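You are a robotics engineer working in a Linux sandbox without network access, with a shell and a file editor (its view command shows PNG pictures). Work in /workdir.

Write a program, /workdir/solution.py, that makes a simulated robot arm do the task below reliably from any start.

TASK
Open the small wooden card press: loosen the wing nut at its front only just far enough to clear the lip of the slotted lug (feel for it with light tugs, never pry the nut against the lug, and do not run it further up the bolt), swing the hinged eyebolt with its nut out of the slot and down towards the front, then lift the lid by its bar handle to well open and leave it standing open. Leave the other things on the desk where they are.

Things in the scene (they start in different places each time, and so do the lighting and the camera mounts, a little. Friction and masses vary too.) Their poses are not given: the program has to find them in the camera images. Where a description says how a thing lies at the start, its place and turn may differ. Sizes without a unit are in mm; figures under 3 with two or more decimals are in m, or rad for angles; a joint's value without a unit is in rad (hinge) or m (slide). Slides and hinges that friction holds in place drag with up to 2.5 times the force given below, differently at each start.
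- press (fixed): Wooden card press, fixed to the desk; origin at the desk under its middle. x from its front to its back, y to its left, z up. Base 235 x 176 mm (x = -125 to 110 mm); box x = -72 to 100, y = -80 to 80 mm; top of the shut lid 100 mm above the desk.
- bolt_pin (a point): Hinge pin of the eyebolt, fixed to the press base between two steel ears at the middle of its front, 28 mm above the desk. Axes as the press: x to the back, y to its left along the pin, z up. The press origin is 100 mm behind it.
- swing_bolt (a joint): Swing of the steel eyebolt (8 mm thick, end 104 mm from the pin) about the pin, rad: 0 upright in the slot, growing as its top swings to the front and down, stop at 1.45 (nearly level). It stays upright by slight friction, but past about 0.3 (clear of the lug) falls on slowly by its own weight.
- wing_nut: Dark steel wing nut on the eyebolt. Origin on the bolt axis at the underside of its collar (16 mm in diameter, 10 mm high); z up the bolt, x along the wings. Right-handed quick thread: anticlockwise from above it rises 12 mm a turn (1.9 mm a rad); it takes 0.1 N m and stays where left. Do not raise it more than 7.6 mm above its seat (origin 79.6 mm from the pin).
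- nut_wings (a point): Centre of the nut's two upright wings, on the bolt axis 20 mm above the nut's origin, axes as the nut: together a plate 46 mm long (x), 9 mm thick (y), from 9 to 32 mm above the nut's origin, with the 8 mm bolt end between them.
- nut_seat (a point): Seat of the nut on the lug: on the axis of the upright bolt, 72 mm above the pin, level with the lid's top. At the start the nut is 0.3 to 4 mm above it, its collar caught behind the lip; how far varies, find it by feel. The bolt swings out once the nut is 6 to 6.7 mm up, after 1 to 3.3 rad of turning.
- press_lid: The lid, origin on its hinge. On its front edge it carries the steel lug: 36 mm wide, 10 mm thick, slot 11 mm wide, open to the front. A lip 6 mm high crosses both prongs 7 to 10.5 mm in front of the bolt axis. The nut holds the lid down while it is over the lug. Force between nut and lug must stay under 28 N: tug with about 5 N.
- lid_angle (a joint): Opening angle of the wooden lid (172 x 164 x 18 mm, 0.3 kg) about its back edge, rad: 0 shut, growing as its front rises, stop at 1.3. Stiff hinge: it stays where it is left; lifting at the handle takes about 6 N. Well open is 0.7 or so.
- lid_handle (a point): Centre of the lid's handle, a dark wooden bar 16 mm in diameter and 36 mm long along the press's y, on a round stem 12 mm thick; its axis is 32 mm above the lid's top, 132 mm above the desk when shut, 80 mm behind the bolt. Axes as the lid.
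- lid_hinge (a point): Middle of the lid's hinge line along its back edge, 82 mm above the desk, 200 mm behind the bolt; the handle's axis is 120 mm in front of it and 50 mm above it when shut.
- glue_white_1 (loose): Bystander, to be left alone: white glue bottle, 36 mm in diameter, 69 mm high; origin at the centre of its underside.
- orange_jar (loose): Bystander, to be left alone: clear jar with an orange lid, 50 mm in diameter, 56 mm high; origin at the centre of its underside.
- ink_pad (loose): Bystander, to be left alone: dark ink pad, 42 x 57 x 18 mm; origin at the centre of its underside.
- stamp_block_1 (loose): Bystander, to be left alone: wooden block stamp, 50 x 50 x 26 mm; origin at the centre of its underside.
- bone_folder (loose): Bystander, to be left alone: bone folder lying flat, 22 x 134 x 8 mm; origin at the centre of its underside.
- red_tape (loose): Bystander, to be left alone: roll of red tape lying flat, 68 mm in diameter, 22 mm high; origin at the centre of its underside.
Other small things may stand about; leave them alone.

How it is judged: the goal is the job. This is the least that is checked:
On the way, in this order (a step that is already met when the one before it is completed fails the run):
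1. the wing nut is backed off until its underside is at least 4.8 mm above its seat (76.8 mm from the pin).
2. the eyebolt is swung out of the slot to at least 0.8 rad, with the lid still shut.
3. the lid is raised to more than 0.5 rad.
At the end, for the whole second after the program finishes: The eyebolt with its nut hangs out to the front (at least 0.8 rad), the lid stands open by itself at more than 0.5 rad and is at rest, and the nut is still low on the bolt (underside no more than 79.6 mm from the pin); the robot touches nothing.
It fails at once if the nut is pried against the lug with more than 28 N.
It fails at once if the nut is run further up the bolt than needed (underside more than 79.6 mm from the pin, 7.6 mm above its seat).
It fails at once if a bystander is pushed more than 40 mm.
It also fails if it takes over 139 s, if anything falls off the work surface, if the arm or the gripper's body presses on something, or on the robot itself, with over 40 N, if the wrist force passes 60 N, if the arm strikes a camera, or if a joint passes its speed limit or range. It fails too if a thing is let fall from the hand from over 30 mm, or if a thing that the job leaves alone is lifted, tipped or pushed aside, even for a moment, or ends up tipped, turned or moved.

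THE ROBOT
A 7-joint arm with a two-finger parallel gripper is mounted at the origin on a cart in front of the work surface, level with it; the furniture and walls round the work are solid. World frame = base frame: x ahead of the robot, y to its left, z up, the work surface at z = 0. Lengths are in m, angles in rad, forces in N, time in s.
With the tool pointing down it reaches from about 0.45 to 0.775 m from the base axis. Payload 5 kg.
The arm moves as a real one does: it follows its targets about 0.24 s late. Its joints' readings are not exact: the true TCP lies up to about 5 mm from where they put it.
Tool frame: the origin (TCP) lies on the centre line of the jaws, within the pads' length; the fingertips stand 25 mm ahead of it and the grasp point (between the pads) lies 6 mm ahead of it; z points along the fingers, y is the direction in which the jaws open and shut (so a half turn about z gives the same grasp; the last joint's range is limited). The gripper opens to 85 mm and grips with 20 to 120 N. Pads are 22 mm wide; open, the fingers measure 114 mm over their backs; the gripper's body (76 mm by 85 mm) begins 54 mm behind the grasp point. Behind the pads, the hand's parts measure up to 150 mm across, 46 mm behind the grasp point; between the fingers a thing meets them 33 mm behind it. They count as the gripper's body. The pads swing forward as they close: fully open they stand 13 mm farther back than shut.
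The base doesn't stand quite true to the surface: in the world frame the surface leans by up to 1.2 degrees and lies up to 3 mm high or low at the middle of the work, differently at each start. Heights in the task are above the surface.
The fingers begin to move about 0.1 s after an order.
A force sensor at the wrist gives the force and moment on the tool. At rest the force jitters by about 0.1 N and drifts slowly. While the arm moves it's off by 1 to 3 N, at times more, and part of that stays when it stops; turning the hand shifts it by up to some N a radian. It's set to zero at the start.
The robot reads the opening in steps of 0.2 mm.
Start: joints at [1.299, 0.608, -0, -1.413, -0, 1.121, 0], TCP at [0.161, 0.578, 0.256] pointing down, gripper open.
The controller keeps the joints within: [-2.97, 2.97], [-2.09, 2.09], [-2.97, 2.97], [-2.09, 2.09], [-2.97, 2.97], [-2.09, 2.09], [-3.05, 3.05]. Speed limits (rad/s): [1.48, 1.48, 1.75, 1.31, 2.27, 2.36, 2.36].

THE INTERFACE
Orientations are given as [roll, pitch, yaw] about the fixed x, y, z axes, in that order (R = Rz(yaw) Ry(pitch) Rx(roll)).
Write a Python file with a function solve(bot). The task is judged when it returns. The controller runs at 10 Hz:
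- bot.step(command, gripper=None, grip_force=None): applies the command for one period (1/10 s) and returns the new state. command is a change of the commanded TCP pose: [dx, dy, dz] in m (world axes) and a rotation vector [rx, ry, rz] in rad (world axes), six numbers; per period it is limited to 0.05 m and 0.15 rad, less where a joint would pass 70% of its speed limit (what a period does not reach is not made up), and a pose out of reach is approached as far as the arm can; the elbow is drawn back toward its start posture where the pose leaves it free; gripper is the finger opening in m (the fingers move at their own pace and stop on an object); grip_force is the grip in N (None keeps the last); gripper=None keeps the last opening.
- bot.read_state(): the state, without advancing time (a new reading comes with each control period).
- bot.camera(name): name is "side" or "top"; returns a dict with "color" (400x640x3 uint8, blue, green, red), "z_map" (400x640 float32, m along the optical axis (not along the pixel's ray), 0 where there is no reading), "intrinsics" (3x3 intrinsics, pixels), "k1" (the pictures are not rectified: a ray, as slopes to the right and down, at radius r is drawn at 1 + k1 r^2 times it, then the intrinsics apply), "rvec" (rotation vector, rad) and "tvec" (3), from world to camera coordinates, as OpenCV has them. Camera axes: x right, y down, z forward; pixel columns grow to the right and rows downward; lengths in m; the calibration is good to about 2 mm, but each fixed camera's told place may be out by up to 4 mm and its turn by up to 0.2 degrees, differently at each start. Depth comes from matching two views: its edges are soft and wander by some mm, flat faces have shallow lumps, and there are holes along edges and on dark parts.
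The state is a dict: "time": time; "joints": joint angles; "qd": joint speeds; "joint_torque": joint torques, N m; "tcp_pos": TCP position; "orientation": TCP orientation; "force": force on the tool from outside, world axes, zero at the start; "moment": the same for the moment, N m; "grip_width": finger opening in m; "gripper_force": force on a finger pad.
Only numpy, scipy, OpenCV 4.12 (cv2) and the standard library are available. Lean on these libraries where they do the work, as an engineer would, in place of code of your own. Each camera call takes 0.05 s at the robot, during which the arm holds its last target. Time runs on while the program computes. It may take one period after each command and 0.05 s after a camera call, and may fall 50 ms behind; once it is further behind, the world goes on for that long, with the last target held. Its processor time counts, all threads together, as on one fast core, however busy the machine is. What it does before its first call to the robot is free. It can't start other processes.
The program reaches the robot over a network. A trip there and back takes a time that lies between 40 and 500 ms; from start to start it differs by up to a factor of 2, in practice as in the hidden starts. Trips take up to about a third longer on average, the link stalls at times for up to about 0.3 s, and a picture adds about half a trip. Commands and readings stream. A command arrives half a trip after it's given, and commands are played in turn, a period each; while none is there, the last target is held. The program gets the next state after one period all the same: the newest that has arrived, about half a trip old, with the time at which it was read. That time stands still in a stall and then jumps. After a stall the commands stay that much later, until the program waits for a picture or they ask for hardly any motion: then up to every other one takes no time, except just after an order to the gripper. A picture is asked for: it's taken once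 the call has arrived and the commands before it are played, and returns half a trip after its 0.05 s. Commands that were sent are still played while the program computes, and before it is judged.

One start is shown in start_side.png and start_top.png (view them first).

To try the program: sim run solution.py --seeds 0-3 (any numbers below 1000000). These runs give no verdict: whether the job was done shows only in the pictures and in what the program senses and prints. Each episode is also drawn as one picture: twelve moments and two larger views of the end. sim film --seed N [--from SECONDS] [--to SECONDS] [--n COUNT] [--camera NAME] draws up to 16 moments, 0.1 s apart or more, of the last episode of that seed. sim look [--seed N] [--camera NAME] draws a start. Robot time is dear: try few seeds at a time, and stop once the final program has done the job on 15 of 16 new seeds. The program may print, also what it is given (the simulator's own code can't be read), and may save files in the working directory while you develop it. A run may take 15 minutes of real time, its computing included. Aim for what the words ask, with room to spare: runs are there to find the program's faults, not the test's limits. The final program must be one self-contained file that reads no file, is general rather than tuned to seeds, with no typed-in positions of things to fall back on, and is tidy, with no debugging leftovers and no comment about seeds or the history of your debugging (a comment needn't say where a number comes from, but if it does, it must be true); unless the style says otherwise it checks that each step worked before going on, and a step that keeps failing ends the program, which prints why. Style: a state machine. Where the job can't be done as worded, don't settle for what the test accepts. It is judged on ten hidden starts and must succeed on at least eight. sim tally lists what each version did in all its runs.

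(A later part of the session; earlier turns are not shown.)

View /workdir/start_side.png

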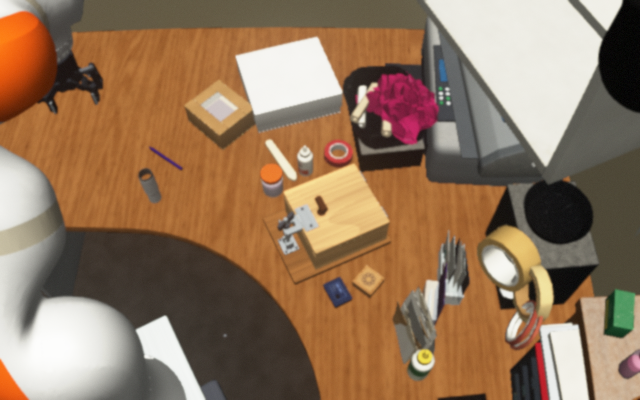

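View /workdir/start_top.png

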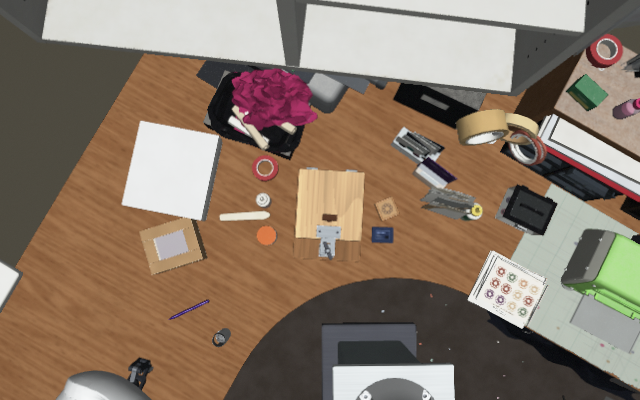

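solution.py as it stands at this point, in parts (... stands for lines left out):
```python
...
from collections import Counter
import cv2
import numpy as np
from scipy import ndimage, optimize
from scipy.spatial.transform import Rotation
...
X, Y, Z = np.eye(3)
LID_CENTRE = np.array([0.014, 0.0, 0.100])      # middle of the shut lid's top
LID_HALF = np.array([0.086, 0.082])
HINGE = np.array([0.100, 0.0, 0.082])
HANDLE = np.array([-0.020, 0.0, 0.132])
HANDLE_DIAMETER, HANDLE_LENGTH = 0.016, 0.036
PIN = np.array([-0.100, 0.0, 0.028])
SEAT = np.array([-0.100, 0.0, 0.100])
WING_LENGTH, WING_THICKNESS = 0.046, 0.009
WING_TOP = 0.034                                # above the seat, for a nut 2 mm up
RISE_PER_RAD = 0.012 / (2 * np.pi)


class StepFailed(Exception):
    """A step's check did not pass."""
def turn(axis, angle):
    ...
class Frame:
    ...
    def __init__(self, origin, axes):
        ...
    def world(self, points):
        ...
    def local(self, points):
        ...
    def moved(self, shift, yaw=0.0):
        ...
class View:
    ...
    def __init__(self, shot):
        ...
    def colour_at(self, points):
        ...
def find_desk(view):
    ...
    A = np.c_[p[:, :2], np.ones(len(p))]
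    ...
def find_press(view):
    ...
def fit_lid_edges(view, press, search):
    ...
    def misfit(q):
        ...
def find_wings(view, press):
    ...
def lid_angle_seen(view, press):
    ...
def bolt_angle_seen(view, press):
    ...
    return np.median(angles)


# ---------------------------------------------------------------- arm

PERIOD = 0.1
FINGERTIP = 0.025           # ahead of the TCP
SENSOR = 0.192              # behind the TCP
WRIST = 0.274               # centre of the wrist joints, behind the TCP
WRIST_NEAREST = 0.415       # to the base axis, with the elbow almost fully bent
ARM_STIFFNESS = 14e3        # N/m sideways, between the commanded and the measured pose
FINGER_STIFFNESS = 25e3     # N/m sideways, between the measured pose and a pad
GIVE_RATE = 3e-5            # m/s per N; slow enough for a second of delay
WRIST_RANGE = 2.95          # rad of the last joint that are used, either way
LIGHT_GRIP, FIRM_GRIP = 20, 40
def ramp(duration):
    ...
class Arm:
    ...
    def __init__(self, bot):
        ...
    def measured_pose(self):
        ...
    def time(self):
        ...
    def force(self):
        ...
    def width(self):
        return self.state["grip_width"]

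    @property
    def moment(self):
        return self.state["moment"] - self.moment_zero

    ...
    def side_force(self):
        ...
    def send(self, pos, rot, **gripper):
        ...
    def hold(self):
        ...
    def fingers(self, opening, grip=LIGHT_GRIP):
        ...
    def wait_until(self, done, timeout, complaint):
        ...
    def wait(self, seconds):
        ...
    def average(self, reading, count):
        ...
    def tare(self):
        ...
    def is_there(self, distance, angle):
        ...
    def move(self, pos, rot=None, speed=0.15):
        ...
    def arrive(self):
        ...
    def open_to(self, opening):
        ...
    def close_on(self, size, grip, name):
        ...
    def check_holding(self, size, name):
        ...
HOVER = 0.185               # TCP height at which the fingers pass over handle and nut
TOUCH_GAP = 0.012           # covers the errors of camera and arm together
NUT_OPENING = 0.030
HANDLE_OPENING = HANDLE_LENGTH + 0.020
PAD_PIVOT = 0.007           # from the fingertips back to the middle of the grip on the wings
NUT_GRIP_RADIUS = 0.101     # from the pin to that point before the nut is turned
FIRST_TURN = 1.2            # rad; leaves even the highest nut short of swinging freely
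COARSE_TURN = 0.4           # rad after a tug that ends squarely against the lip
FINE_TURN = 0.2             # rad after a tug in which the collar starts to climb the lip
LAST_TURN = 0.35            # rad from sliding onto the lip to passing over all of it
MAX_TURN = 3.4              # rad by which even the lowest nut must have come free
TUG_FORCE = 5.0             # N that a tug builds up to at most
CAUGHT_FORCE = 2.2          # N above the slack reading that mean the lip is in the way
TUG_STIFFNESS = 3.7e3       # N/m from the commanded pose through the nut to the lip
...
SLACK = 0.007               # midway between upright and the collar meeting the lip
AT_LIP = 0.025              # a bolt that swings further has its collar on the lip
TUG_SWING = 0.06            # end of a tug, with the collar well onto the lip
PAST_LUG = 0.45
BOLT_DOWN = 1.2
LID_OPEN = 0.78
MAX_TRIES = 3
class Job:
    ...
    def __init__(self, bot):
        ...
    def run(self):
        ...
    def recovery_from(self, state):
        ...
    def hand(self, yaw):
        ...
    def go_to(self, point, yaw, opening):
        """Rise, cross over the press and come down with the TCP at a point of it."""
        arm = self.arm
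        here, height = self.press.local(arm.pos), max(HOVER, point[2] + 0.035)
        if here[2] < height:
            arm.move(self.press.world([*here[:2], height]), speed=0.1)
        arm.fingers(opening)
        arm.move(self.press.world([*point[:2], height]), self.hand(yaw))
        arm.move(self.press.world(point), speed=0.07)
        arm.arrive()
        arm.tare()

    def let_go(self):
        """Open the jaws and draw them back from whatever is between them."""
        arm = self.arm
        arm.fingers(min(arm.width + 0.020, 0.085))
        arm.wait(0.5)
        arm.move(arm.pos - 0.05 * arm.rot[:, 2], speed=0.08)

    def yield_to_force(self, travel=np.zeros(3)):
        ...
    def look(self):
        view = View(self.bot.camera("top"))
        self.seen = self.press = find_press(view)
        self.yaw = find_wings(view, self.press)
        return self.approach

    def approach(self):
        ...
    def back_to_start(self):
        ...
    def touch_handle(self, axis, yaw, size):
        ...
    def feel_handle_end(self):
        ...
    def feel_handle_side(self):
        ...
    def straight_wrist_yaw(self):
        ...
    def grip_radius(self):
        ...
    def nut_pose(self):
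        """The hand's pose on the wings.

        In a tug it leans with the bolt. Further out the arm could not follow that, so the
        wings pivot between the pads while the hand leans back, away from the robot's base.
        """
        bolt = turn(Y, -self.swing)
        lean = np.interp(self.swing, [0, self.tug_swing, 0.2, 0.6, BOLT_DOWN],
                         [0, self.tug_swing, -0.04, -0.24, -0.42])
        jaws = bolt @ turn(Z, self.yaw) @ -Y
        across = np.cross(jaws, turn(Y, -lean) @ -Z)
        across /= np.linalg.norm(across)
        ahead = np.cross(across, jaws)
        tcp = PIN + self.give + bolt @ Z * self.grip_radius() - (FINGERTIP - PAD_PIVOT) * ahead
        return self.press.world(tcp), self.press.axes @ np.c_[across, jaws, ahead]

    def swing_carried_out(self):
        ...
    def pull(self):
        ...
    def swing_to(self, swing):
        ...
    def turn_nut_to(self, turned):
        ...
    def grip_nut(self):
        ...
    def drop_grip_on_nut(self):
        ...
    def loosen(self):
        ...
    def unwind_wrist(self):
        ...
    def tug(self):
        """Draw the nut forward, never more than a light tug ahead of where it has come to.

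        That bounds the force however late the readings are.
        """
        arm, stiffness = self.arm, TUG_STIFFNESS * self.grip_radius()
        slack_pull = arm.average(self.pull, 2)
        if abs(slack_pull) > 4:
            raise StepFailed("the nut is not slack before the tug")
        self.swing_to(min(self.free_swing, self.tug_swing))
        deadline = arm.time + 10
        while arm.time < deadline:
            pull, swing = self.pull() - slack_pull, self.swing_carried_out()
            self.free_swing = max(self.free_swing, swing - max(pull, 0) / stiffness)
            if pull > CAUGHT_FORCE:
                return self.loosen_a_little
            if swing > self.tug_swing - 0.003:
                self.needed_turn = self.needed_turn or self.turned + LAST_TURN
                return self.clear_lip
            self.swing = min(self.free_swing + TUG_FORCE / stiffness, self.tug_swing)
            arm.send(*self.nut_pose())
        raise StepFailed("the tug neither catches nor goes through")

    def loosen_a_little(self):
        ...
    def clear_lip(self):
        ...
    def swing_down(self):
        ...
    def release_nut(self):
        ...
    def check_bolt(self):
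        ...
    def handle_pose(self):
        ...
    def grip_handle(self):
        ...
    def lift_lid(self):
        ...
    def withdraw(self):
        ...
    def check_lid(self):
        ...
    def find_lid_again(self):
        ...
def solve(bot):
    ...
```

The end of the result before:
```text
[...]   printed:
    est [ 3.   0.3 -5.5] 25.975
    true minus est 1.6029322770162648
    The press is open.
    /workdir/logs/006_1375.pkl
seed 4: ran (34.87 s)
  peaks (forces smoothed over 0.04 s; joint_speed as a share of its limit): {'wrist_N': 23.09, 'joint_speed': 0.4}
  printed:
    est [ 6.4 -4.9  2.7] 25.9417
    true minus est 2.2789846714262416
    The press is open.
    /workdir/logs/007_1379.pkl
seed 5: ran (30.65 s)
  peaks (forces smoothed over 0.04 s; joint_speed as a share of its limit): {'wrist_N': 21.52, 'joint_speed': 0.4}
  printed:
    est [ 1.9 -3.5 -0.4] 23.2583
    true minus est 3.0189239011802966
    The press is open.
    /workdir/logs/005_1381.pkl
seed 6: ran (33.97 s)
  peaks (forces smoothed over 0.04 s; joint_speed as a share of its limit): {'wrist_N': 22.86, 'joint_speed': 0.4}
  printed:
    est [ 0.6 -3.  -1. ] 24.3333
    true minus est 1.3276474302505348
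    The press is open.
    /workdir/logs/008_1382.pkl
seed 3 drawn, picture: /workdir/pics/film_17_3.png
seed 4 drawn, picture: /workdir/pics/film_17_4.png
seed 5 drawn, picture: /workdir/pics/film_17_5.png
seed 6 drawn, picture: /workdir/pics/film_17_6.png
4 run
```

```bash
cd /workdir; python - <<'E'
s=open('solution.py').read()
def rep(a,b):
    global s
    assert s.count(a)==1,a
    s=s.replace(a,b)
rep("SENSOR = 0.192 ","SENSOR = 0.194 ")
rep('''        lean = np.interp(self.swing, [0, self.tug_swing, 0.2, 0.6, BOLT_DOWN],
                         [0, self.tug_swing, -0.04, -0.24, -0.42])
        jaws = bolt @ turn(Z, self.yaw) @ -Y
        across = np.cross(jaws, turn(Y, -lean) @ -Z)
        across /= np.linalg.norm(across)
        ahead = np.cross(across, jaws)
''','''        jaws, ahead = bolt @ turn(Z, self.yaw) @ -Y, bolt @ -Z
        if self.swing > self.tug_swing:
            lean = np.interp(self.swing, [self.tug_swing, 0.2, 0.6, BOLT_DOWN],
                             [self.tug_swing, -0.03, -0.22, -0.40])
            ahead = np.cross(jaws, turn(Y, -lean) @ X)
            ahead *= -np.sign(ahead[2]) / np.linalg.norm(ahead)
''')
rep("np.c_[across, jaws, ahead]","np.c_[np.cross(jaws, ahead), jaws, ahead]")
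rep('''        arm = self.arm
        arm.fingers(arm.width + 0.0006) ''','''        arm = self.arm
        if abs(np.cos(self.yaw)) < 0.55:
            raise StepFailed("the wings stand across the swing and cannot pivot in the grip")
        arm.fingers(arm.width + 0.0006) ''')
open('solution.py','w').write(s)
E
python - <<'E'
from solution import *
for r,az,py in((.44,.25,.27),(.44,.2,.3),(.44,.35,-.27)):
  for a in(3.4,3.8):
    j=Job.__new__(Job);j.give=np.zeros(3);j.turned=2.5;j.yaw=a-np.pi;j.tug_swing=.06
    R=turn(Z,py);j.press=Frame(np.array([r*np.cos(az),r*np.sin(az),0])+R@X*.1,R);o=[]
    for j.swing in(0,.06,.1,.2,.3,.45,.6,.8,1,1.2):
        p,Q=j.nut_pose();d=np.linalg.norm(p-.274*Q[:,2]-.36*Z);o.append(np.arccos((d*d-.3364)/.336))
    print(r,az,py,a,np.round(o,2),(Q[:,2]@R).round(2),np.linalg.det(Q))
E
cat solution.py dbg.py logwrap.py > exp.py; sim run exp.py --seeds 3-6
```

```text
0.44 0.25 0.27 3.4 [2.   2.06 2.05 2.03 2.02 2.01 1.99 1.99 1.98 1.96] [-0.38 -0.26 -0.89] 1.0
0.44 0.25 0.27 3.8 [2.   2.06 2.05 2.03 2.01 1.99 1.96 1.95 1.94 1.92] [-0.31 -0.61 -0.73] 1.0
0.44 0.2 0.3 3.4 [2.   2.06 2.06 2.04 2.03 2.02 2.   2.01 2.   1.98] [-0.38 -0.26 -0.89] 0.9999999999999997
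0.44 0.2 0.3 3.8 [2.   2.06 2.06 2.04 2.03 2.01 2.   1.99 1.98 1.96] [-0.31 -0.61 -0.73] 0.9999999999999999
0.44 0.35 -0.27 3.4 [2.   2.05 2.03 1.99 1.97 1.93 1.9  1.88 1.86 1.84] [-0.38 -0.26 -0.89] 1.0
0.44 0.35 -0.27 3.8 [2.   2.05 2.02 1.93 1.87 1.79 1.73 1.68 1.65 1.63] [-0.31 -0.61 -0.73] 1.0
seed 3: ran (103.58 s)
  peaks (forces smoothed over 0.04 s; joint_speed as a share of its limit): {'wrist_N': 25.96, 'joint_speed': 0.4}
  printed:
      wings 0.21 r 0.448
      t26 offset [ 3.   0.3 -3.5] peak 26
      t34 grip_nut peak 6 give [-0.1  0.1  0.2] 
      t38 loosen peak 5 give [-0.1  0.1  0.2] Mz -0.12
      t41 unwind_wrist peak 4 give [-0.1  0.1  0.2] 
      t48 grip_nut peak 4 give [-0.1  0.1  0.3] 
      t48 loosen peak 1 give [-0.1  0.1  0.3] Mz -0.10
      t50 tug a=1.41 slack 0.3 rise 2.5 x 2.0 Fy 0.1
      t54 tug a=1.81 slack 0.6 rise 2.6 x 2.0 Fy -1.0
      t57 tug a=2.21 slack 1.0 rise 2.9 x 2.0 Fy 0.1
      t61 tug a=2.61 slack 1.3 rise 2.4 x 2.0 Fy 1.2
      t66 tug a=3.01 slack 1.6 rise 2.3 x 4.3 Fy 3.4
      t71 tug a=3.21 slack 1.5 rise 1.4 x 5.4 Fy 4.2
      t73 clear_lip peak 5 give [0.2 0.3 0.3] Mz -0.08
      t83 swing_down peak 18 give [-0.3  1.   0.7] FINAL h=6.80 lip pull 3.3 pad 22..43 q4 -2.05
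    Nut loosened by 3.35 rad; the bolt hangs at 1.45 rad.
      t98 lift_lid peak 13 give [ 0.5 -0.3 -0.6] 
    The lid stands at 0.70 rad.
    The press is open.
    /workdir/logs/012_1452.pkl
seed 4: ran (92.16 s)
  peaks (forces smoothed over 0.04 s; joint_speed as a share of its limit): {'wrist_N': 23.09, 'joint_speed': 0.43}
  printed:
      wings 0.84 r 0.523
      t26 offset [ 6.4 -4.9  4.7] peak 22
      t33 grip_nut peak 6 give [-0.  -0.   0.1] 
      t37 loosen peak 3 give [ 0.  -0.1  0.2] Mz -0.10
      t39 tug a=2.04 slack 1.0 rise 3.0 x 1.7 Fy -0.9
      t43 tug a=2.44 slack 1.1 rise 2.7 x 1.7 Fy 0.3
      t49 tug a=2.84 slack 1.1 rise 2.5 x 3.6 Fy 2.8
      t54 tug a=3.04 slack 0.8 rise 2.3 x 4.5 Fy 3.6
      t59 tug a=3.24 slack 0.8 rise 1.1 x 5.5 Fy 4.5
      t61 clear_lip peak 5 give [0.2 0.1 0.1] Mz -0.11
      t71 swing_down peak 13 give [-0.3  0.5  0.6] FINAL h=6.85 lip pull 3.2 pad 24..45 q4 -1.78
    Nut loosened by 2.75 rad; the bolt hangs at 1.38 rad.
      t87 lift_lid peak 15 give [ 0.5 -0.1 -0.6] 
    The lid stands at 0.76 rad.
    The press is open.
    /workdir/logs/011_1455.pkl
seed 5: ran (76.06 s)
  peaks (forces smoothed over 0.04 s; joint_speed as a share of its limit): {'wrist_N': 21.52, 'joint_speed': 0.4}
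  printed:
      wings 1.47 r 0.501
      t23 offset [ 1.9 -3.5  1.6] peak 20
      t30 grip_nut peak 6 give [-0.  -0.   0.1] 
      t33 loosen peak 3 give [ 0.  -0.   0.1] Mz -0.10
      t35 tug a=2.67 slack 1.2 rise 2.5 x 2.1 Fy 0.6
      t41 tug a=3.07 slack 0.8 rise 2.5 x 4.8 Fy 2.2
      t44 tug a=3.27 slack 0.8 rise 1.0 x 5.5 Fy 2.2
      t47 clear_lip peak 3 give [0.1 0.1 0.2] Mz -0.07
      t57 swing_down peak 12 give [-0.4  0.1  0.6] FINAL h=6.91 lip pull 3.3 pad 20..37 q4 -1.88
    Nut loosened by 2.15 rad; the bolt hangs at 1.42 rad.
      t71 lift_lid peak 13 give [ 0.5 -0.1 -0.5] 
    The lid stands at 0.74 rad.
    The press is open.
    /workdir/logs/009_1456.pkl
seed 6: ran (87.73 s, 0.06 s of it while the program computed)
  peaks (forces smoothed over 0.04 s; joint_speed as a share of its limit): {'wrist_N': 22.86, 'joint_speed': 0.4}
  printed:
      wings 0.42 r 0.502
      t24 offset [ 0.6 -3.   1. ] peak 23
      t32 grip_nut peak 5 give [-0.1  0.1  0.1] 
      t35 loosen peak 5 give [-0.  -0.   0.1] Mz -0.10
      t37 tug a=1.62 slack 1.1 rise 2.3 x 1.8 Fy -3.8
      t41 tug a=2.02 slack 1.0 rise 2.8 x 1.8 Fy -2.0
         peak 5.7
      t45 tug a=2.42 slack 1.3 rise 3.1 x 1.8 Fy 0.1
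         peak 5.5
      t49 tug a=2.82 slack 1.4 rise 2.4 x 1.8 Fy 3.3
      t55 tug a=3.22 slack 1.3 rise 1.5 x 5.4 Fy 5.9
      t58 clear_lip peak 7 give [0.3 0.1 0.2] Mz -0.13
      t68 swing_down peak 16 give [-0.2  0.9  0.6] FINAL h=6.82 lip pull 3.4 pad 22..43 q4 -1.86
    Nut loosened by 3.15 rad; the bolt hangs at 1.40 rad.
      t82 lift_lid peak 12 give [ 0.5 -0.3 -0.5] 
    The lid stands at 0.76 rad.
    The press is open.
    /workdir/logs/010_1457.pkl
seed 3 drawn, picture: /workdir/pics/film_21_3.png
seed 4 drawn, picture: /workdir/pics/film_21_4.png
seed 5 drawn, picture: /workdir/pics/film_21_5.png
seed 6 drawn, picture: /workdir/pics/film_21_6.png
4 run
```

```bash
cd /workdir; python - <<'E'
s=open('solution.py').read()
def rep(a,b):
    global s
    assert s.count(a)==1,a
    s=s.replace(a,b)
rep('''        self.yaw = find_wings(view, self.press)
''','''        self.yaw = find_wings(view, self.press)
        print(f"Press found; the nut's wings stand at {self.yaw:.2f} rad.")
''')
rep('''self.tug_swing)
            arm.send(*self.nut_pose())
        raise''','''self.tug_swing)
            self.yield_to_force(X)
            arm.send(*self.nut_pose())
        raise''')
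rep('''            self.free_swing = max(self.free_swing, swing - max(pull, 0) / stiffness)
''','''            self.free_swing = max(self.free_swing, swing - max(pull, 0) / stiffness)
''')
rep("        return self.state[\"grip_width\"]\n\n    @property\n    def moment(self):\n        return self.state[\"moment\"] - self.moment_zero\n","        return self.state[\"grip_width\"]\n\n    @property\n    def moment(self):\n        return self.state[\"moment\"] - self.moment_zero\n")
rep("WING_LENGTH, WING_THICKNESS = 0.046, 0.009","WING_THICKNESS = 0.009")
open('solution.py','w').write(s)
E
cat > exp4.py <<'E'

_done=set()
_y=Job.yield_to_force
def y(self,travel=np.zeros(3)):
    for k,c in (('swing',.1<self.swing<.2),('lid',self.lid>.35)):
        if c and k not in _done: _done.add(k); raise StepFailed('injected '+k)
    _y(self,travel)
Job.yield_to_force=y
_t=Job.touch_handle
def t(self,*a):
    r=_t(self,*a)
    if 't' not in _done: _done.add('t'); raise StepFailed('injected touch')
    return r
Job.touch_handle=t
E
cat solution.py dbg.py exp4.py logwrap.py > exp.py; sim run exp.py --seeds 5; sim film --seed 3 --from 72 --to 103 --n 12; cat solution.py
```

View /workdir/pics/film_21_4.png

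```text
seed 5: ran (113.64 s)
  peaks (forces smoothed over 0.04 s; joint_speed as a share of its limit): {'wrist_N': 21.52, 'joint_speed': 0.4}
  printed:
    Press found; the nut's wings stand at 1.47 rad.
      wings 1.47 r 0.501
    feel_handle_end failed (try 1 of 3): injected touch
    Press found; the nut's wings stand at 1.47 rad.
      wings 1.47 r 0.501
      t40 offset [ 1.8 -3.5  2.6] peak 21
      t47 grip_nut peak 4 give [-0.  -0.   0.1] 
      t50 loosen peak 2 give [ 0.  -0.   0.1] Mz -0.10
      t52 tug a=2.67 slack 1.4 rise 2.2 x 2.1 Fy 0.7
      t58 tug a=3.07 slack 1.3 rise 2.3 x 5.0 Fy 1.1
      t62 tug a=3.27 slack 0.9 rise 1.1 x 5.5 Fy 1.4
      t64 clear_lip peak 2 give [0.1 0.2 0.1] Mz -0.08
    swing_down failed (try 1 of 3): injected swing
      t75 grip_nut peak 4 give [0.1 0.4 0.2] 
      t75 loosen peak 2 give [0.1 0.4 0.2] Mz -0.09
      t77 tug a=3.62 slack -0.1 rise 0.2 x 5.7 Fy 1.8
      t78 clear_lip peak 2 give [0.1 0.4 0.2] Mz -0.08
      t88 swing_down peak 12 give [-0.4  0.4  0.6] FINAL h=6.91 lip pull 3.3 pad 19..35 q4 -1.88
    Nut loosened by 2.15 rad; the bolt hangs at 1.39 rad.
    lift_lid failed (try 1 of 3): injected lid
      t109 lift_lid peak 12 give [ 0.1 -0.1 -0.2] 
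    The lid stands at 0.74 rad.
    The press is open.
    /workdir/logs/013_1535.pkl
seed 5 drawn, picture: /workdir/pics/film_22_5.png
1 run
picture: /workdir/pics/part_1_3.png
"""Open the card press: loosen the wing nut by feel, swing the eyebolt down, lift the lid.

The top camera finds the press and the nut's wings. Two finger touches on the lid's handle
then take out the errors of camera and arm. The nut is loosened in small steps with a light
tug after each, carried down on its bolt, and the lid is raised by the ends of its handle.
"""
from collections import Counter

import cv2
import numpy as np
from scipy import ndimage, optimize
from scipy.spatial.transform import Rotation

# The press, in its own frame: x to the back, y to the left, z up (m).
X, Y, Z = np.eye(3)
LID_CENTRE = np.array([0.014, 0.0, 0.100])      # middle of the shut lid's top
LID_HALF = np.array([0.086, 0.082])
HINGE = np.array([0.100, 0.0, 0.082])
HANDLE = np.array([-0.020, 0.0, 0.132])
HANDLE_DIAMETER, HANDLE_LENGTH = 0.016, 0.036
PIN = np.array([-0.100, 0.0, 0.028])
SEAT = np.array([-0.100, 0.0, 0.100])
WING_THICKNESS = 0.009
WING_TOP = 0.034                                # above the seat, for a nut 2 mm up
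RISE_PER_RAD = 0.012 / (2 * np.pi)


class StepFailed(Exception):
    """A step's check did not pass."""


def turn(axis, angle):
    return Rotation.from_rotvec(np.asarray(axis) * angle).as_matrix()


class Frame:
    """A rigid frame given in world coordinates."""

    def __init__(self, origin, axes):
        self.origin, self.axes = origin, axes

    def world(self, points):
        return np.asarray(points) @ self.axes.T + self.origin

    def local(self, points):
        return (np.asarray(points) - self.origin) @ self.axes

    def moved(self, shift, yaw=0.0):
        return Frame(self.world(shift), self.axes @ turn(Z, yaw))


# ---------------------------------------------------------------- vision

class View:
    """One camera picture with its depth readings as world points."""

    def __init__(self, shot):
        K = np.asarray(shot["intrinsics"], float)
        self.focal, self.centre, self.k1 = np.diag(K)[:2], K[:2, 2], float(shot["k1"])
        self.R = Rotation.from_rotvec(np.ravel(shot["rvec"])).as_matrix()
        self.t = np.ravel(shot["tvec"])
        self.colour = shot["color"].astype(np.float32)
        depth = shot["z_map"]
        self.valid = depth > 0
        rays, _ = cv2.initUndistortRectifyMap(K, None, None, K, depth.shape[::-1], cv2.CV_32FC2)
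        rays = cv2.undistortPoints(rays.reshape(-1, 1, 2), K, np.array([self.k1, 0, 0, 0]))
        rays = np.dstack([rays.reshape(*depth.shape, 2), np.ones_like(depth)])
        self.points = (rays * depth[..., None] - self.t) @ self.R

    def colour_at(self, points):
        """Colours seen at a 2-D grid of world points."""
        p = points @ self.R.T + self.t
        ray = p[..., :2] / p[..., 2:]
        ray *= 1 + self.k1 * (ray ** 2).sum(axis=-1, keepdims=True)
        pixels = (ray * self.focal + self.centre).astype(np.float32)
        return cv2.remap(self.colour, pixels, None, cv2.INTER_LINEAR)


def find_desk(view):
    """A frame lying in the desk's surface, fitted to the points near z = 0."""
    p = view.points[::3, ::3][view.valid[::3, ::3]]
    reach = np.hypot(p[:, 0], p[:, 1])
    p = p[(np.abs(p[:, 2]) < 0.03) & (reach > 0.45) & (reach < 0.9)]
    if len(p) < 500:
        raise StepFailed("the desk is not in view")
    A = np.c_[p[:, :2], np.ones(len(p))]
    plane = np.array([0, 0, np.median(p[:, 2])])
    for band in (0.015, 0.010, 0.006, 0.004, 0.003, 0.003):
        near = np.abs(A @ plane - p[:, 2]) < band
        plane = np.linalg.lstsq(A[near], p[near, 2], rcond=None)[0]
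    tilt, _ = Rotation.align_vectors([-plane[0], -plane[1], 1], Z)
    return Frame(plane[2] * Z, tilt.as_matrix())


def find_press(view):
    """The press's frame: a lid-sized plateau at lid height with a handle on it."""
    desk = find_desk(view)
    p = desk.local(view.points)
    level = view.valid & (np.abs(p[..., 2] - LID_CENTRE[2]) < 0.008)
    raised = view.points[view.valid & (np.abs(p[..., 2] - HANDLE[2]) < 0.014)]
    mask = cv2.morphologyEx(level.astype(np.uint8), cv2.MORPH_CLOSE, np.ones((3, 3)))
    outlines, _ = cv2.findContours(mask, cv2.RETR_EXTERNAL, cv2.CHAIN_APPROX_SIMPLE)
    cv2.drawContours(mask, outlines, -1, 1, cv2.FILLED)
    disc = cv2.getStructuringElement(cv2.MORPH_ELLIPSE, (25, 25))    # wider than the lug
    count, labels = cv2.connectedComponents(cv2.morphologyEx(mask, cv2.MORPH_OPEN, disc))
    best, most = None, 25
    for label in range(1, count):
        top = p[(labels == label) & level]
        centre, size, angle = cv2.minAreaRect(top[:, :2].astype(np.float32))
        if np.abs(np.array(size) - LID_HALF.sum()).max() > 0.025:
            continue
        for yaw in np.radians(angle + 90 * np.arange(4)):
            press = desk.moved([*centre, np.median(top[:, 2])], yaw).moved(-LID_CENTRE)
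            on_handle = (np.abs(press.local(raised) - HANDLE) < [0.014, 0.022, 0.02]).all(axis=1)
            if on_handle.sum() > most:
                best, most = press, on_handle.sum()
    if best is None:
        raise StepFailed("no shut lid with a handle is in view")
    return fit_lid_edges(view, fit_lid_edges(view, best, 0.014), 0.006)


def fit_lid_edges(view, press, search):
    """Refine the frame on the pale lid's four edges in the colour picture."""
    offsets = np.arange(-search, search, 0.0004)
    along = np.r_[-0.072:-0.034:10j, 0.034:0.072:10j]                # beside the lug
    points, normals, halves = [], [], []
    for normal in (X, -X, Y, -Y):
        half = np.abs(normal[:2]) @ LID_HALF
        edge = LID_CENTRE + half * normal + along[:, None] * np.cross(Z, normal)
        grid = edge[:, None] + offsets[:, None] * normal
        brightness = view.colour_at(press.world(grid))[..., 1:].sum(axis=-1)
        drop = ndimage.gaussian_filter1d(brightness, 3, axis=1, order=1).argmin(axis=1)
        points += list(grid[np.arange(len(along)), drop])
        normals += [normal] * len(along)
        halves += [half] * len(along)

    def misfit(q):
        local = (np.array(points) - [q[0], q[1], 0]) @ turn(Z, q[2]) - LID_CENTRE
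        return (local * normals).sum(axis=1) - halves

    fit = optimize.least_squares(misfit, np.zeros(3), loss="soft_l1", f_scale=0.0007)
    if np.median(np.abs(fit.fun)) > 0.003:
        raise StepFailed("the lid's edges do not fit its size")
    return press.moved([fit.x[0], fit.x[1], 0], fit.x[2])


def find_wings(view, press):
    """Angle of the dark grey wings from the press's x axis, up to a half turn."""
    angles = np.radians(np.arange(0, 180, 1.5))
    radii = np.r_[-0.021:-0.007:8j, 0.007:0.021:8j]
    spots = np.array([r * X + s * Y for r in radii for s in (-0.003, 0.0, 0.003)])
    grid = spots @ Rotation.from_rotvec(-angles[:, None] * Z).as_matrix()
    centre = SEAT + (WING_TOP - 0.004) * Z
    shifts = np.mgrid[-0.002:0.002:5j, -0.002:0.002:5j, 0:1].reshape(3, -1).T
    red = np.array([view.colour_at(press.world(grid + centre + shift))[..., 2].mean(axis=1)
                    for shift in shifts])
    if red.min() > 0.8 * np.median(red):
        raise StepFailed("the nut's wings are not to be seen")
    return angles[red.min(axis=0).argmin()]


def lid_angle_seen(view, press):
    """The opening angle at which most depth readings lie on the lid's top."""
    p = press.local(view.points[view.valid]) - HINGE
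    p = p[(np.abs(p[:, 1]) < LID_HALF[1]) & (np.abs(np.hypot(p[:, 0], p[:, 2]) - 0.11) < 0.06)]
    angles = np.arange(0, 1.31, 0.02)
    heights = p[:, ::2] @ np.array([np.sin(angles), np.cos(angles)])
    votes = (np.abs(heights - (LID_CENTRE - HINGE)[2]) < 0.004).sum(axis=0)
    if votes.max() < 300:
        raise StepFailed("the lid is not to be seen")
    return angles[votes.argmax()]


def bolt_angle_seen(view, press):
    """The eyebolt's swing, from the depth readings on the nut's arc."""
    p = press.local(view.points[view.valid]) - PIN
    angles = np.arctan2(-p[:, 0], p[:, 2])
    on_arc = (np.abs(p[:, 1]) < 0.02) & (np.abs(np.hypot(p[:, 0], p[:, 2]) - 0.1) < 0.012)
    angles = angles[on_arc & (angles > -0.2) & (angles < 1.6)]
    if len(angles) < 10:
        raise StepFailed("the nut is not to be seen")
    return np.median(angles)


# ---------------------------------------------------------------- arm

PERIOD = 0.1
FINGERTIP = 0.025           # ahead of the TCP
SENSOR = 0.194              # behind the TCP
WRIST = 0.274               # centre of the wrist joints, behind the TCP
WRIST_NEAREST = 0.415       # to the base axis, with the elbow almost fully bent
ARM_STIFFNESS = 14e3        # N/m sideways, between the commanded and the measured pose
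FINGER_STIFFNESS = 25e3     # N/m sideways, between the measured pose and a pad
GIVE_RATE = 3e-5            # m/s per N; slow enough for a second of delay
WRIST_RANGE = 2.95          # rad of the last joint that are used, either way
LIGHT_GRIP, FIRM_GRIP = 20, 40


def ramp(duration):
    """Fractions of a move, one per period, with a soft start and end."""
    periods = int(duration / PERIOD) + 1
    return np.cumsum(np.convolve(np.full(periods, 1 / periods), [0.25, 0.5, 0.25]))


class Arm:
    """Streams poses to the robot and keeps the commanded pose and the newest state."""

    def __init__(self, bot):
        self.bot = bot
        self.state = bot.read_state()
        self.pos, self.rot = self.measured_pose()
        self.opening = self.width
        self.force_zero = self.moment_zero = np.zeros(3)

    def measured_pose(self):
        rot = Rotation.from_euler("xyz", self.state["orientation"]).as_matrix()
        return np.array(self.state["tcp_pos"]), rot

    @property
    def time(self):
        return self.state["time"]

    @property
    def force(self):
        return self.state["force"] - self.force_zero

    @property
    def width(self):
        return self.state["grip_width"]

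    @property
    def moment(self):
        return self.state["moment"] - self.moment_zero

    @property
    def side_force(self):
        """Force across the fingertips, from the moment, which motion disturbs far less."""
        return np.cross(self.moment, self.rot[:, 2]) / (SENSOR + FINGERTIP)

    def send(self, pos, rot, **gripper):
        spin = Rotation.from_matrix(rot @ self.rot.T).as_rotvec()
        self.state = self.bot.step(np.r_[pos - self.pos, spin], **gripper)
        self.pos, self.rot = pos, rot

    def hold(self):
        self.send(self.pos, self.rot)

    def fingers(self, opening, grip=LIGHT_GRIP):
        self.opening = opening
        self.send(self.pos, self.rot, gripper=opening, grip_force=grip)

    def wait_until(self, done, timeout, complaint):
        deadline = self.time + timeout
        while not done():
            if self.time > deadline:
                raise StepFailed(complaint)
            self.hold()

    def wait(self, seconds):
        end = self.time + seconds
        while self.time < end:
            self.hold()

    def average(self, reading, count):
        samples = []
        for _ in range(count):
            self.wait(PERIOD / 2)
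            samples.append(reading())
        return np.mean(samples, axis=0)

    def tare(self):
        self.force_zero, self.moment_zero = self.average(
            lambda: (self.state["force"], self.state["moment"]), 5)

    def is_there(self, distance, angle):
        pos, rot = self.measured_pose()
        return (np.linalg.norm(pos - self.pos) < distance
                and Rotation.from_matrix(rot @ self.rot.T).magnitude() < angle)

    def move(self, pos, rot=None, speed=0.15):
        """A straight move through free space; returns once it has all been sent."""
        start, start_rot = self.pos, self.rot
        spin = Rotation.from_matrix((start_rot if rot is None else rot) @ start_rot.T).as_rotvec()
        for s in ramp(max(np.linalg.norm(pos - start) / speed, np.linalg.norm(spin) / 1.1)):
            self.send(start + s * (pos - start), turn(spin, s) @ start_rot)

    def arrive(self):
        """Wait for the end of a free move, making up what the controller left out of it."""
        target = self.pos, self.rot
        for _ in range(2):
            deadline = self.time + 2.5
            while self.time < deadline:
                if self.is_there(0.0003, 0.004):
                    return
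                self.hold()
            if np.linalg.norm(self.force) > 10:
                raise StepFailed("the hand is obstructed")
            self.pos, self.rot = self.measured_pose()
            self.move(*target)
        raise StepFailed("the arm does not reach its target")

    def open_to(self, opening):
        self.fingers(opening)
        self.wait_until(lambda: abs(self.width - opening) < 0.002, 3,
                        "the fingers do not open")

    def close_on(self, size, grip, name):
        """Close the jaws, slowly over the last stretch, and check what they hold."""
        for opening in np.arange(size + 0.006, size - 0.002, -0.001):
            self.fingers(opening)
        self.fingers(0.0, grip)
        self.wait_until(lambda: self.state["gripper_force"] > 0.7 * grip, 3,
                        f"no grip on the {name}")
        self.check_holding(size, name)

    def check_holding(self, size, name):
        if abs(self.width - size) > 0.003 or self.state["gripper_force"] < 2:
            raise StepFailed(f"the jaws do not hold the {name}")


# ---------------------------------------------------------------- the job

HOVER = 0.185               # TCP height at which the fingers pass over handle and nut
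TOUCH_GAP = 0.012           # covers the errors of camera and arm together
NUT_OPENING = 0.030
HANDLE_OPENING = HANDLE_LENGTH + 0.020
< truncated lines 357-381 >
...its own result and returns the next state."""

    def __init__(self, bot):
        self.bot, self.arm = bot, Arm(bot)
        self.home = self.arm.measured_pose()
        self.seen = None            # the press as the camera has it
        self.press = None           # the press as the arm feels it
        self.give = np.zeros(3)     # by which the hand has yielded to contact forces
        self.yaw = 0.0              # of the wings, and of the hand on them
        self.turned = 0.0           # by which the nut has been loosened
        self.needed_turn = None     # known once a tug has gone through
        self.swing = SLACK          # commanded angle of the bolt
        self.free_swing = SLACK     # how far the bolt is known to swing freely
        self.tug_swing = TUG_SWING  # less where the press stands very near the robot
        self.lid = 0.0              # angle of the lid

    def run(self):
        state, failures = self.look, Counter()
        while state is not None:
            try:
                state = state()
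            except StepFailed as why:
                name = state.__name__
                failures[name] += 1
                print(f"{name} failed (try {failures[name]} of {MAX_TRIES}): {why}")
                if failures[name] == MAX_TRIES:
                    print(f"Giving up in {name}: {why}")
                    self.let_go()
                    return
                state = self.recovery_from(state)
        print("The press is open.")

    def recovery_from(self, state):
        if state in (self.feel_handle_end, self.feel_handle_side):
            return self.back_to_start
        if state == self.swing_down and self.swing > PAST_LUG:
            return self.release_nut
        if state in (self.grip_nut, self.loosen, self.tug, self.loosen_a_little,
                     self.clear_lip, self.swing_down):
            return self.drop_grip_on_nut
        if state in (self.grip_handle, self.lift_lid, self.check_lid):
            return self.find_lid_again
        return state

    # -- motions shared by the states

    def hand(self, yaw):
        """Pointing down on the press, with the pads' faces along the given direction."""
        return self.press.axes @ turn(Z, yaw) @ turn(X, np.pi)

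    def go_to(self, point, yaw, opening):
        """Rise, cross over the press and come down with the TCP at a point of it."""
        arm = self.arm
        here, height = self.press.local(arm.pos), max(HOVER, point[2] + 0.035)
        if here[2] < height:
            arm.move(self.press.world([*here[:2], height]), speed=0.1)
        arm.fingers(opening)
        arm.move(self.press.world([*point[:2], height]), self.hand(yaw))
        arm.move(self.press.world(point), speed=0.07)
        arm.arrive()
        arm.tare()

    def let_go(self):
        """Open the jaws and draw them back from whatever is between them."""
        arm = self.arm
        arm.fingers(min(arm.width + 0.020, 0.085))
        arm.wait(0.5)
        arm.move(arm.pos - 0.05 * arm.rot[:, 2], speed=0.08)

    def yield_to_force(self, travel=np.zeros(3)):
        """Let the hand drift with the contact force, except along the part's travel."""
        force = self.arm.force @ self.press.axes
        self.give += GIVE_RATE * PERIOD * (force - (force @ travel) * travel)

    # -- finding the press

    def look(self):
        view = View(self.bot.camera("top"))
        self.seen = self.press = find_press(view)
        self.yaw = find_wings(view, self.press)
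        print(f"Press found; the nut's wings stand at {self.yaw:.2f} rad.")
        return self.approach

    def approach(self):
        height = max(self.press.local(self.arm.pos)[2], HOVER)
        self.arm.move(self.press.world([*HANDLE[:2], height]), self.hand(0), speed=0.25)
        return self.feel_handle_end

    def back_to_start(self):
        self.let_go()
        self.arm.move(np.r_[self.arm.pos[:2], self.home[0][2]], self.hand(0))
        self.arm.move(*self.home, speed=0.25)
        self.arm.arrive()
        return self.look

    def touch_handle(self, axis, yaw, size):
        """Close one finger on the handle.

        Returns the handle's offset along the axis, and the height of the contact as the
        lever arm of the force gives it.
        """
        arm = self.arm
        off_centre = 0.009          # so that one finger comes first
        opening = size + 2 * (off_centre + TOUCH_GAP)
        self.go_to(HANDLE + off_centre * axis + 0.008 * Z, yaw, opening)
        unloaded = [np.zeros((2, 3))]
        while abs(arm.side_force @ self.press.axes @ axis) < 1:
            if arm.opening < size - 0.006:
                raise StepFailed("the handle is not where it was seen")
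            unloaded.append((arm.force, arm.moment))
            arm.fingers(arm.opening - 0.0006)
        arm.fingers(min(arm.opening, arm.width - 0.003))
        arm.wait(0.8)
        loaded = arm.average(lambda: (arm.force, arm.moment), 5)
        force, moment = (loaded - np.median(unloaded[-12:], axis=0)) @ self.press.axes
        tcp, push = self.press.local(arm.measured_pose()[0]), force @ axis
        finger = np.sign(push) * arm.width / 2
        arm.open_to(opening)
        if abs(push) < 4:
            raise StepFailed("no firm touch on the handle")
        surface = (tcp - HANDLE) @ axis + finger + push / FINGER_STIFFNESS
        lever = (np.cross(Z, axis) @ moment + finger * force[2]) / push
        return surface - np.sign(push) * size / 2, tcp[2] + SENSOR + lever

    def feel_handle_end(self):
        offset, _ = self.touch_handle(Y, 0, HANDLE_LENGTH)
        self.press = self.press.moved(offset * Y)
        return self.feel_handle_side

    def feel_handle_side(self):
        """The round bar meets the pad at the height of its axis, so this gives z as well."""
        offset, height = self.touch_handle(X, -np.pi / 2, HANDLE_DIAMETER)
        if abs(height - HANDLE[2]) > TOUCH_GAP:
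            raise StepFailed("the handle is felt at another height than it was seen")
        self.press = self.press.moved([offset, 0, height - HANDLE[2]])
        lowest = self.straight_wrist_yaw() - WRIST_RANGE
        self.yaw = lowest + (self.yaw - lowest) % np.pi
        mast = self.grip_radius() + FINGERTIP - PAD_PIVOT + WRIST       # from pin to wrist
        spare = np.hypot(*self.press.world(PIN + mast * Z)[:2]) - WRIST_NEAREST
        self.tug_swing = min(TUG_SWING, spare / mast)
        if self.tug_swing < 0.04:
            raise StepFailed("the press stands too near the robot for a tug")
        return self.grip_nut

    # -- the nut and the bolt

    def straight_wrist_yaw(self):
        """The hand's yaw over the nut with the last joint in the middle of its range."""
        outwards = self.press.world(SEAT) @ self.press.axes
        return np.arctan2(outwards[1], outwards[0])

    def grip_radius(self):
        return NUT_GRIP_RADIUS + RISE_PER_RAD * self.turned

    def nut_pose(self):
        """The hand's pose on the wings.

        In a tug it leans with the bolt. Further out the arm could not follow that, so the
        wings pivot between the pads while the hand leans back, away from the robot's base.
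        """
        bolt = turn(Y, -self.swing)
        jaws, ahead = bolt @ turn(Z, self.yaw) @ -Y, bolt @ -Z
        if self.swing > self.tug_swing:
            lean = np.interp(self.swing, [self.tug_swing, 0.2, 0.6, BOLT_DOWN],
                             [self.tug_swing, -0.03, -0.22, -0.40])
            ahead = np.cross(jaws, turn(Y, -lean) @ X)
            ahead *= -np.sign(ahead[2]) / np.linalg.norm(ahead)
        tcp = PIN + self.give + bolt @ Z * self.grip_radius() - (FINGERTIP - PAD_PIVOT) * ahead
        return self.press.world(tcp), self.press.axes @ np.c_[np.cross(jaws, ahead), jaws, ahead]

    def swing_carried_out(self):
        """The commanded swing that the newest readings belong to."""
        pos, rot = self.arm.measured_pose()
        grip = self.press.local(pos + (FINGERTIP - PAD_PIVOT) * rot[:, 2]) - PIN - self.give
        return np.arctan2(self.pull() / ARM_STIFFNESS - grip[0], grip[2])

    def pull(self):
        """The force with which the nut holds the fingers back."""
        return self.arm.side_force @ self.press.axes[:, 0]

    def swing_to(self, swing):
        start = self.swing
        for s in ramp(abs(swing - start) / 0.1):
            self.swing = start + s * (swing - start)
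            self.arm.send(*self.nut_pose())

    def turn_nut_to(self, turned):
        """Turn the nut on the upright bolt, rising with its thread."""
        arm, start, yaw = self.arm, self.turned, self.yaw
        for s in ramp((turned - start) / 0.5):
            self.turned, self.yaw = start + s * (turned - start), yaw + s * (turned - start)
            self.yield_to_force()
            arm.send(*self.nut_pose())
            if np.linalg.norm(arm.side_force) > 15:
                raise StepFailed("the hand is not centred on the nut")
        arm.wait_until(lambda: arm.is_there(0.002, 0.015), 3, "the nut does not turn")
        arm.check_holding(WING_THICKNESS, "wings")

    def grip_nut(self):
        self.go_to(self.press.local(self.nut_pose()[0]), self.yaw, NUT_OPENING)
        self.arm.move(*self.nut_pose())
        self.arm.close_on(WING_THICKNESS, FIRM_GRIP, "wings")
        for _ in range(15):
            self.yield_to_force()
            self.arm.send(*self.nut_pose())
        return self.loosen

    def drop_grip_on_nut(self):
        self.swing_to(SLACK)
        self.let_go()
        return self.grip_nut

    def loosen(self):
        if self.turned < FIRST_TURN - 0.01:
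            self.turn_nut_to(FIRST_TURN)
        room = self.straight_wrist_yaw() + WRIST_RANGE - self.yaw
        return self.tug if room > MAX_TURN + LAST_TURN - self.turned else self.unwind_wrist

    def unwind_wrist(self):
        """Let go, to take the wings again with the hand half a turn back."""
        self.let_go()
        self.arm.move(self.arm.pos, self.hand(self.yaw - np.pi / 2))
        self.yaw -= np.pi
        return self.grip_nut

    def tug(self):
        """Draw the nut forward, never more than a light tug ahead of where it has come to.

        That bounds the force however late the readings are.
        """
        arm, stiffness = self.arm, TUG_STIFFNESS * self.grip_radius()
        slack_pull = arm.average(self.pull, 2)
        if abs(slack_pull) > 4:
            raise StepFailed("the nut is not slack before the tug")
        self.swing_to(min(self.free_swing, self.tug_swing))
        deadline = arm.time + 10
        while arm.time < deadline:
            pull, swing = self.pull() - slack_pull, self.swing_carried_out()
            self.free_swing = max(self.free_swing, swing - max(pull, 0) / stiffness)
            if pull > CAUGHT_FORCE:
                return self.loosen_a_little
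            if swing > self.tug_swing - 0.003:
                self.needed_turn = self.needed_turn or self.turned + LAST_TURN
                return self.clear_lip
            self.swing = min(self.free_swing + TUG_FORCE / stiffness, self.tug_swing)
            self.yield_to_force(X)
            arm.send(*self.nut_pose())
        raise StepFailed("the tug neither catches nor goes through")

    def loosen_a_little(self):
        self.swing_to(SLACK)
        if self.needed_turn or self.turned > MAX_TURN - 0.01:
            raise StepFailed("the nut is still caught though it must be above the lip")
        step = COARSE_TURN if self.free_swing < AT_LIP else FINE_TURN
        self.turn_nut_to(min(self.turned + step, MAX_TURN))
        return self.tug

    def clear_lip(self):
        """The collar dips as the bolt leans, so it needs a little more to pass untouched."""
        self.swing_to(SLACK)
        self.turn_nut_to(self.needed_turn)
        return self.swing_down

    def swing_down(self):
        arm = self.arm
        if abs(np.cos(self.yaw)) < 0.55:
            raise StepFailed("the wings stand across the swing and cannot pivot in the grip")
        arm.fingers(arm.width + 0.0006)         # an easy grip, in which the wings can pivot
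        self.swing_to(self.tug_swing)
        while self.swing < BOLT_DOWN:
            self.swing += PERIOD * np.interp(self.swing, [0.14, 0.3], [0.025, 0.25])
            self.yield_to_force(turn(Y, -self.swing) @ X)
            arm.send(*self.nut_pose())
            if np.linalg.norm(arm.force) > 25 or (self.swing < 0.2 and self.pull() > 9):
                raise StepFailed("the bolt resists the swing")
        arm.wait_until(lambda: arm.is_there(0.003, 0.02), 3, "the arm does not follow the bolt")
        return self.release_nut

    def release_nut(self):
        self.let_go()
        self.arm.move(self.press.world([*SEAT[:2], HOVER + 0.02]), self.hand(self.yaw / 2))
        self.arm.move(self.press.world([*HANDLE[:2], HOVER]), self.hand(0))
        return self.check_bolt

    def check_bolt(self):
        self.arm.wait(0.5)
        angle = bolt_angle_seen(View(self.bot.camera("side")), self.seen)
        if angle < 1.0:
            raise StepFailed(f"the bolt stands at only {angle:.2f} rad")
        print(f"Nut loosened by {self.turned:.2f} rad; the bolt hangs at {angle:.2f} rad.")
        return self.grip_handle

    # -- the lid

    def handle_pose(self):
        """The upright hand holding the bar by its ends, about which the bar can pivot."""
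        bar = HINGE + turn(Y, self.lid) @ (HANDLE - HINGE)
        return self.press.world(bar + self.give + 0.011 * Z), self.hand(0)

    def grip_handle(self):
        self.give = np.zeros(3)
        self.go_to(self.press.local(self.handle_pose()[0]), 0, HANDLE_OPENING)
        self.arm.close_on(HANDLE_LENGTH, FIRM_GRIP, "handle")
        return self.lift_lid

    def lift_lid(self):
        arm, start = self.arm, self.lid
        for s in ramp(abs(LID_OPEN - start) / 0.15):
            self.lid = start + s * (LID_OPEN - start)
            travel = turn(Y, self.lid) @ np.cross(Y, HANDLE - HINGE)
            self.yield_to_force(travel / np.linalg.norm(travel))
            arm.send(*self.handle_pose())
            if np.linalg.norm(arm.force) > 35:
                raise StepFailed("the lid resists")
        arm.wait_until(lambda: arm.is_there(0.002, 0.02), 3, "the arm does not follow the lid")
        arm.check_holding(HANDLE_LENGTH, "handle")
        return self.withdraw

    def withdraw(self):
        self.let_go()
        self.arm.move(self.arm.pos + 0.03 * Z)
        self.arm.arrive()
        return self.check_lid

    def check_lid(self):
        angle = lid_angle_seen(View(self.bot.camera("side")), self.seen)
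        if angle < LID_OPEN - 0.18:
            raise StepFailed(f"the lid stands at only {angle:.2f} rad")
        print(f"The lid stands at {angle:.2f} rad.")
        return None

    def find_lid_again(self):
        self.let_go()
        self.lid = lid_angle_seen(View(self.bot.camera("side")), self.seen)
        return self.grip_handle


def solve(bot):
    Job(bot).run()
```

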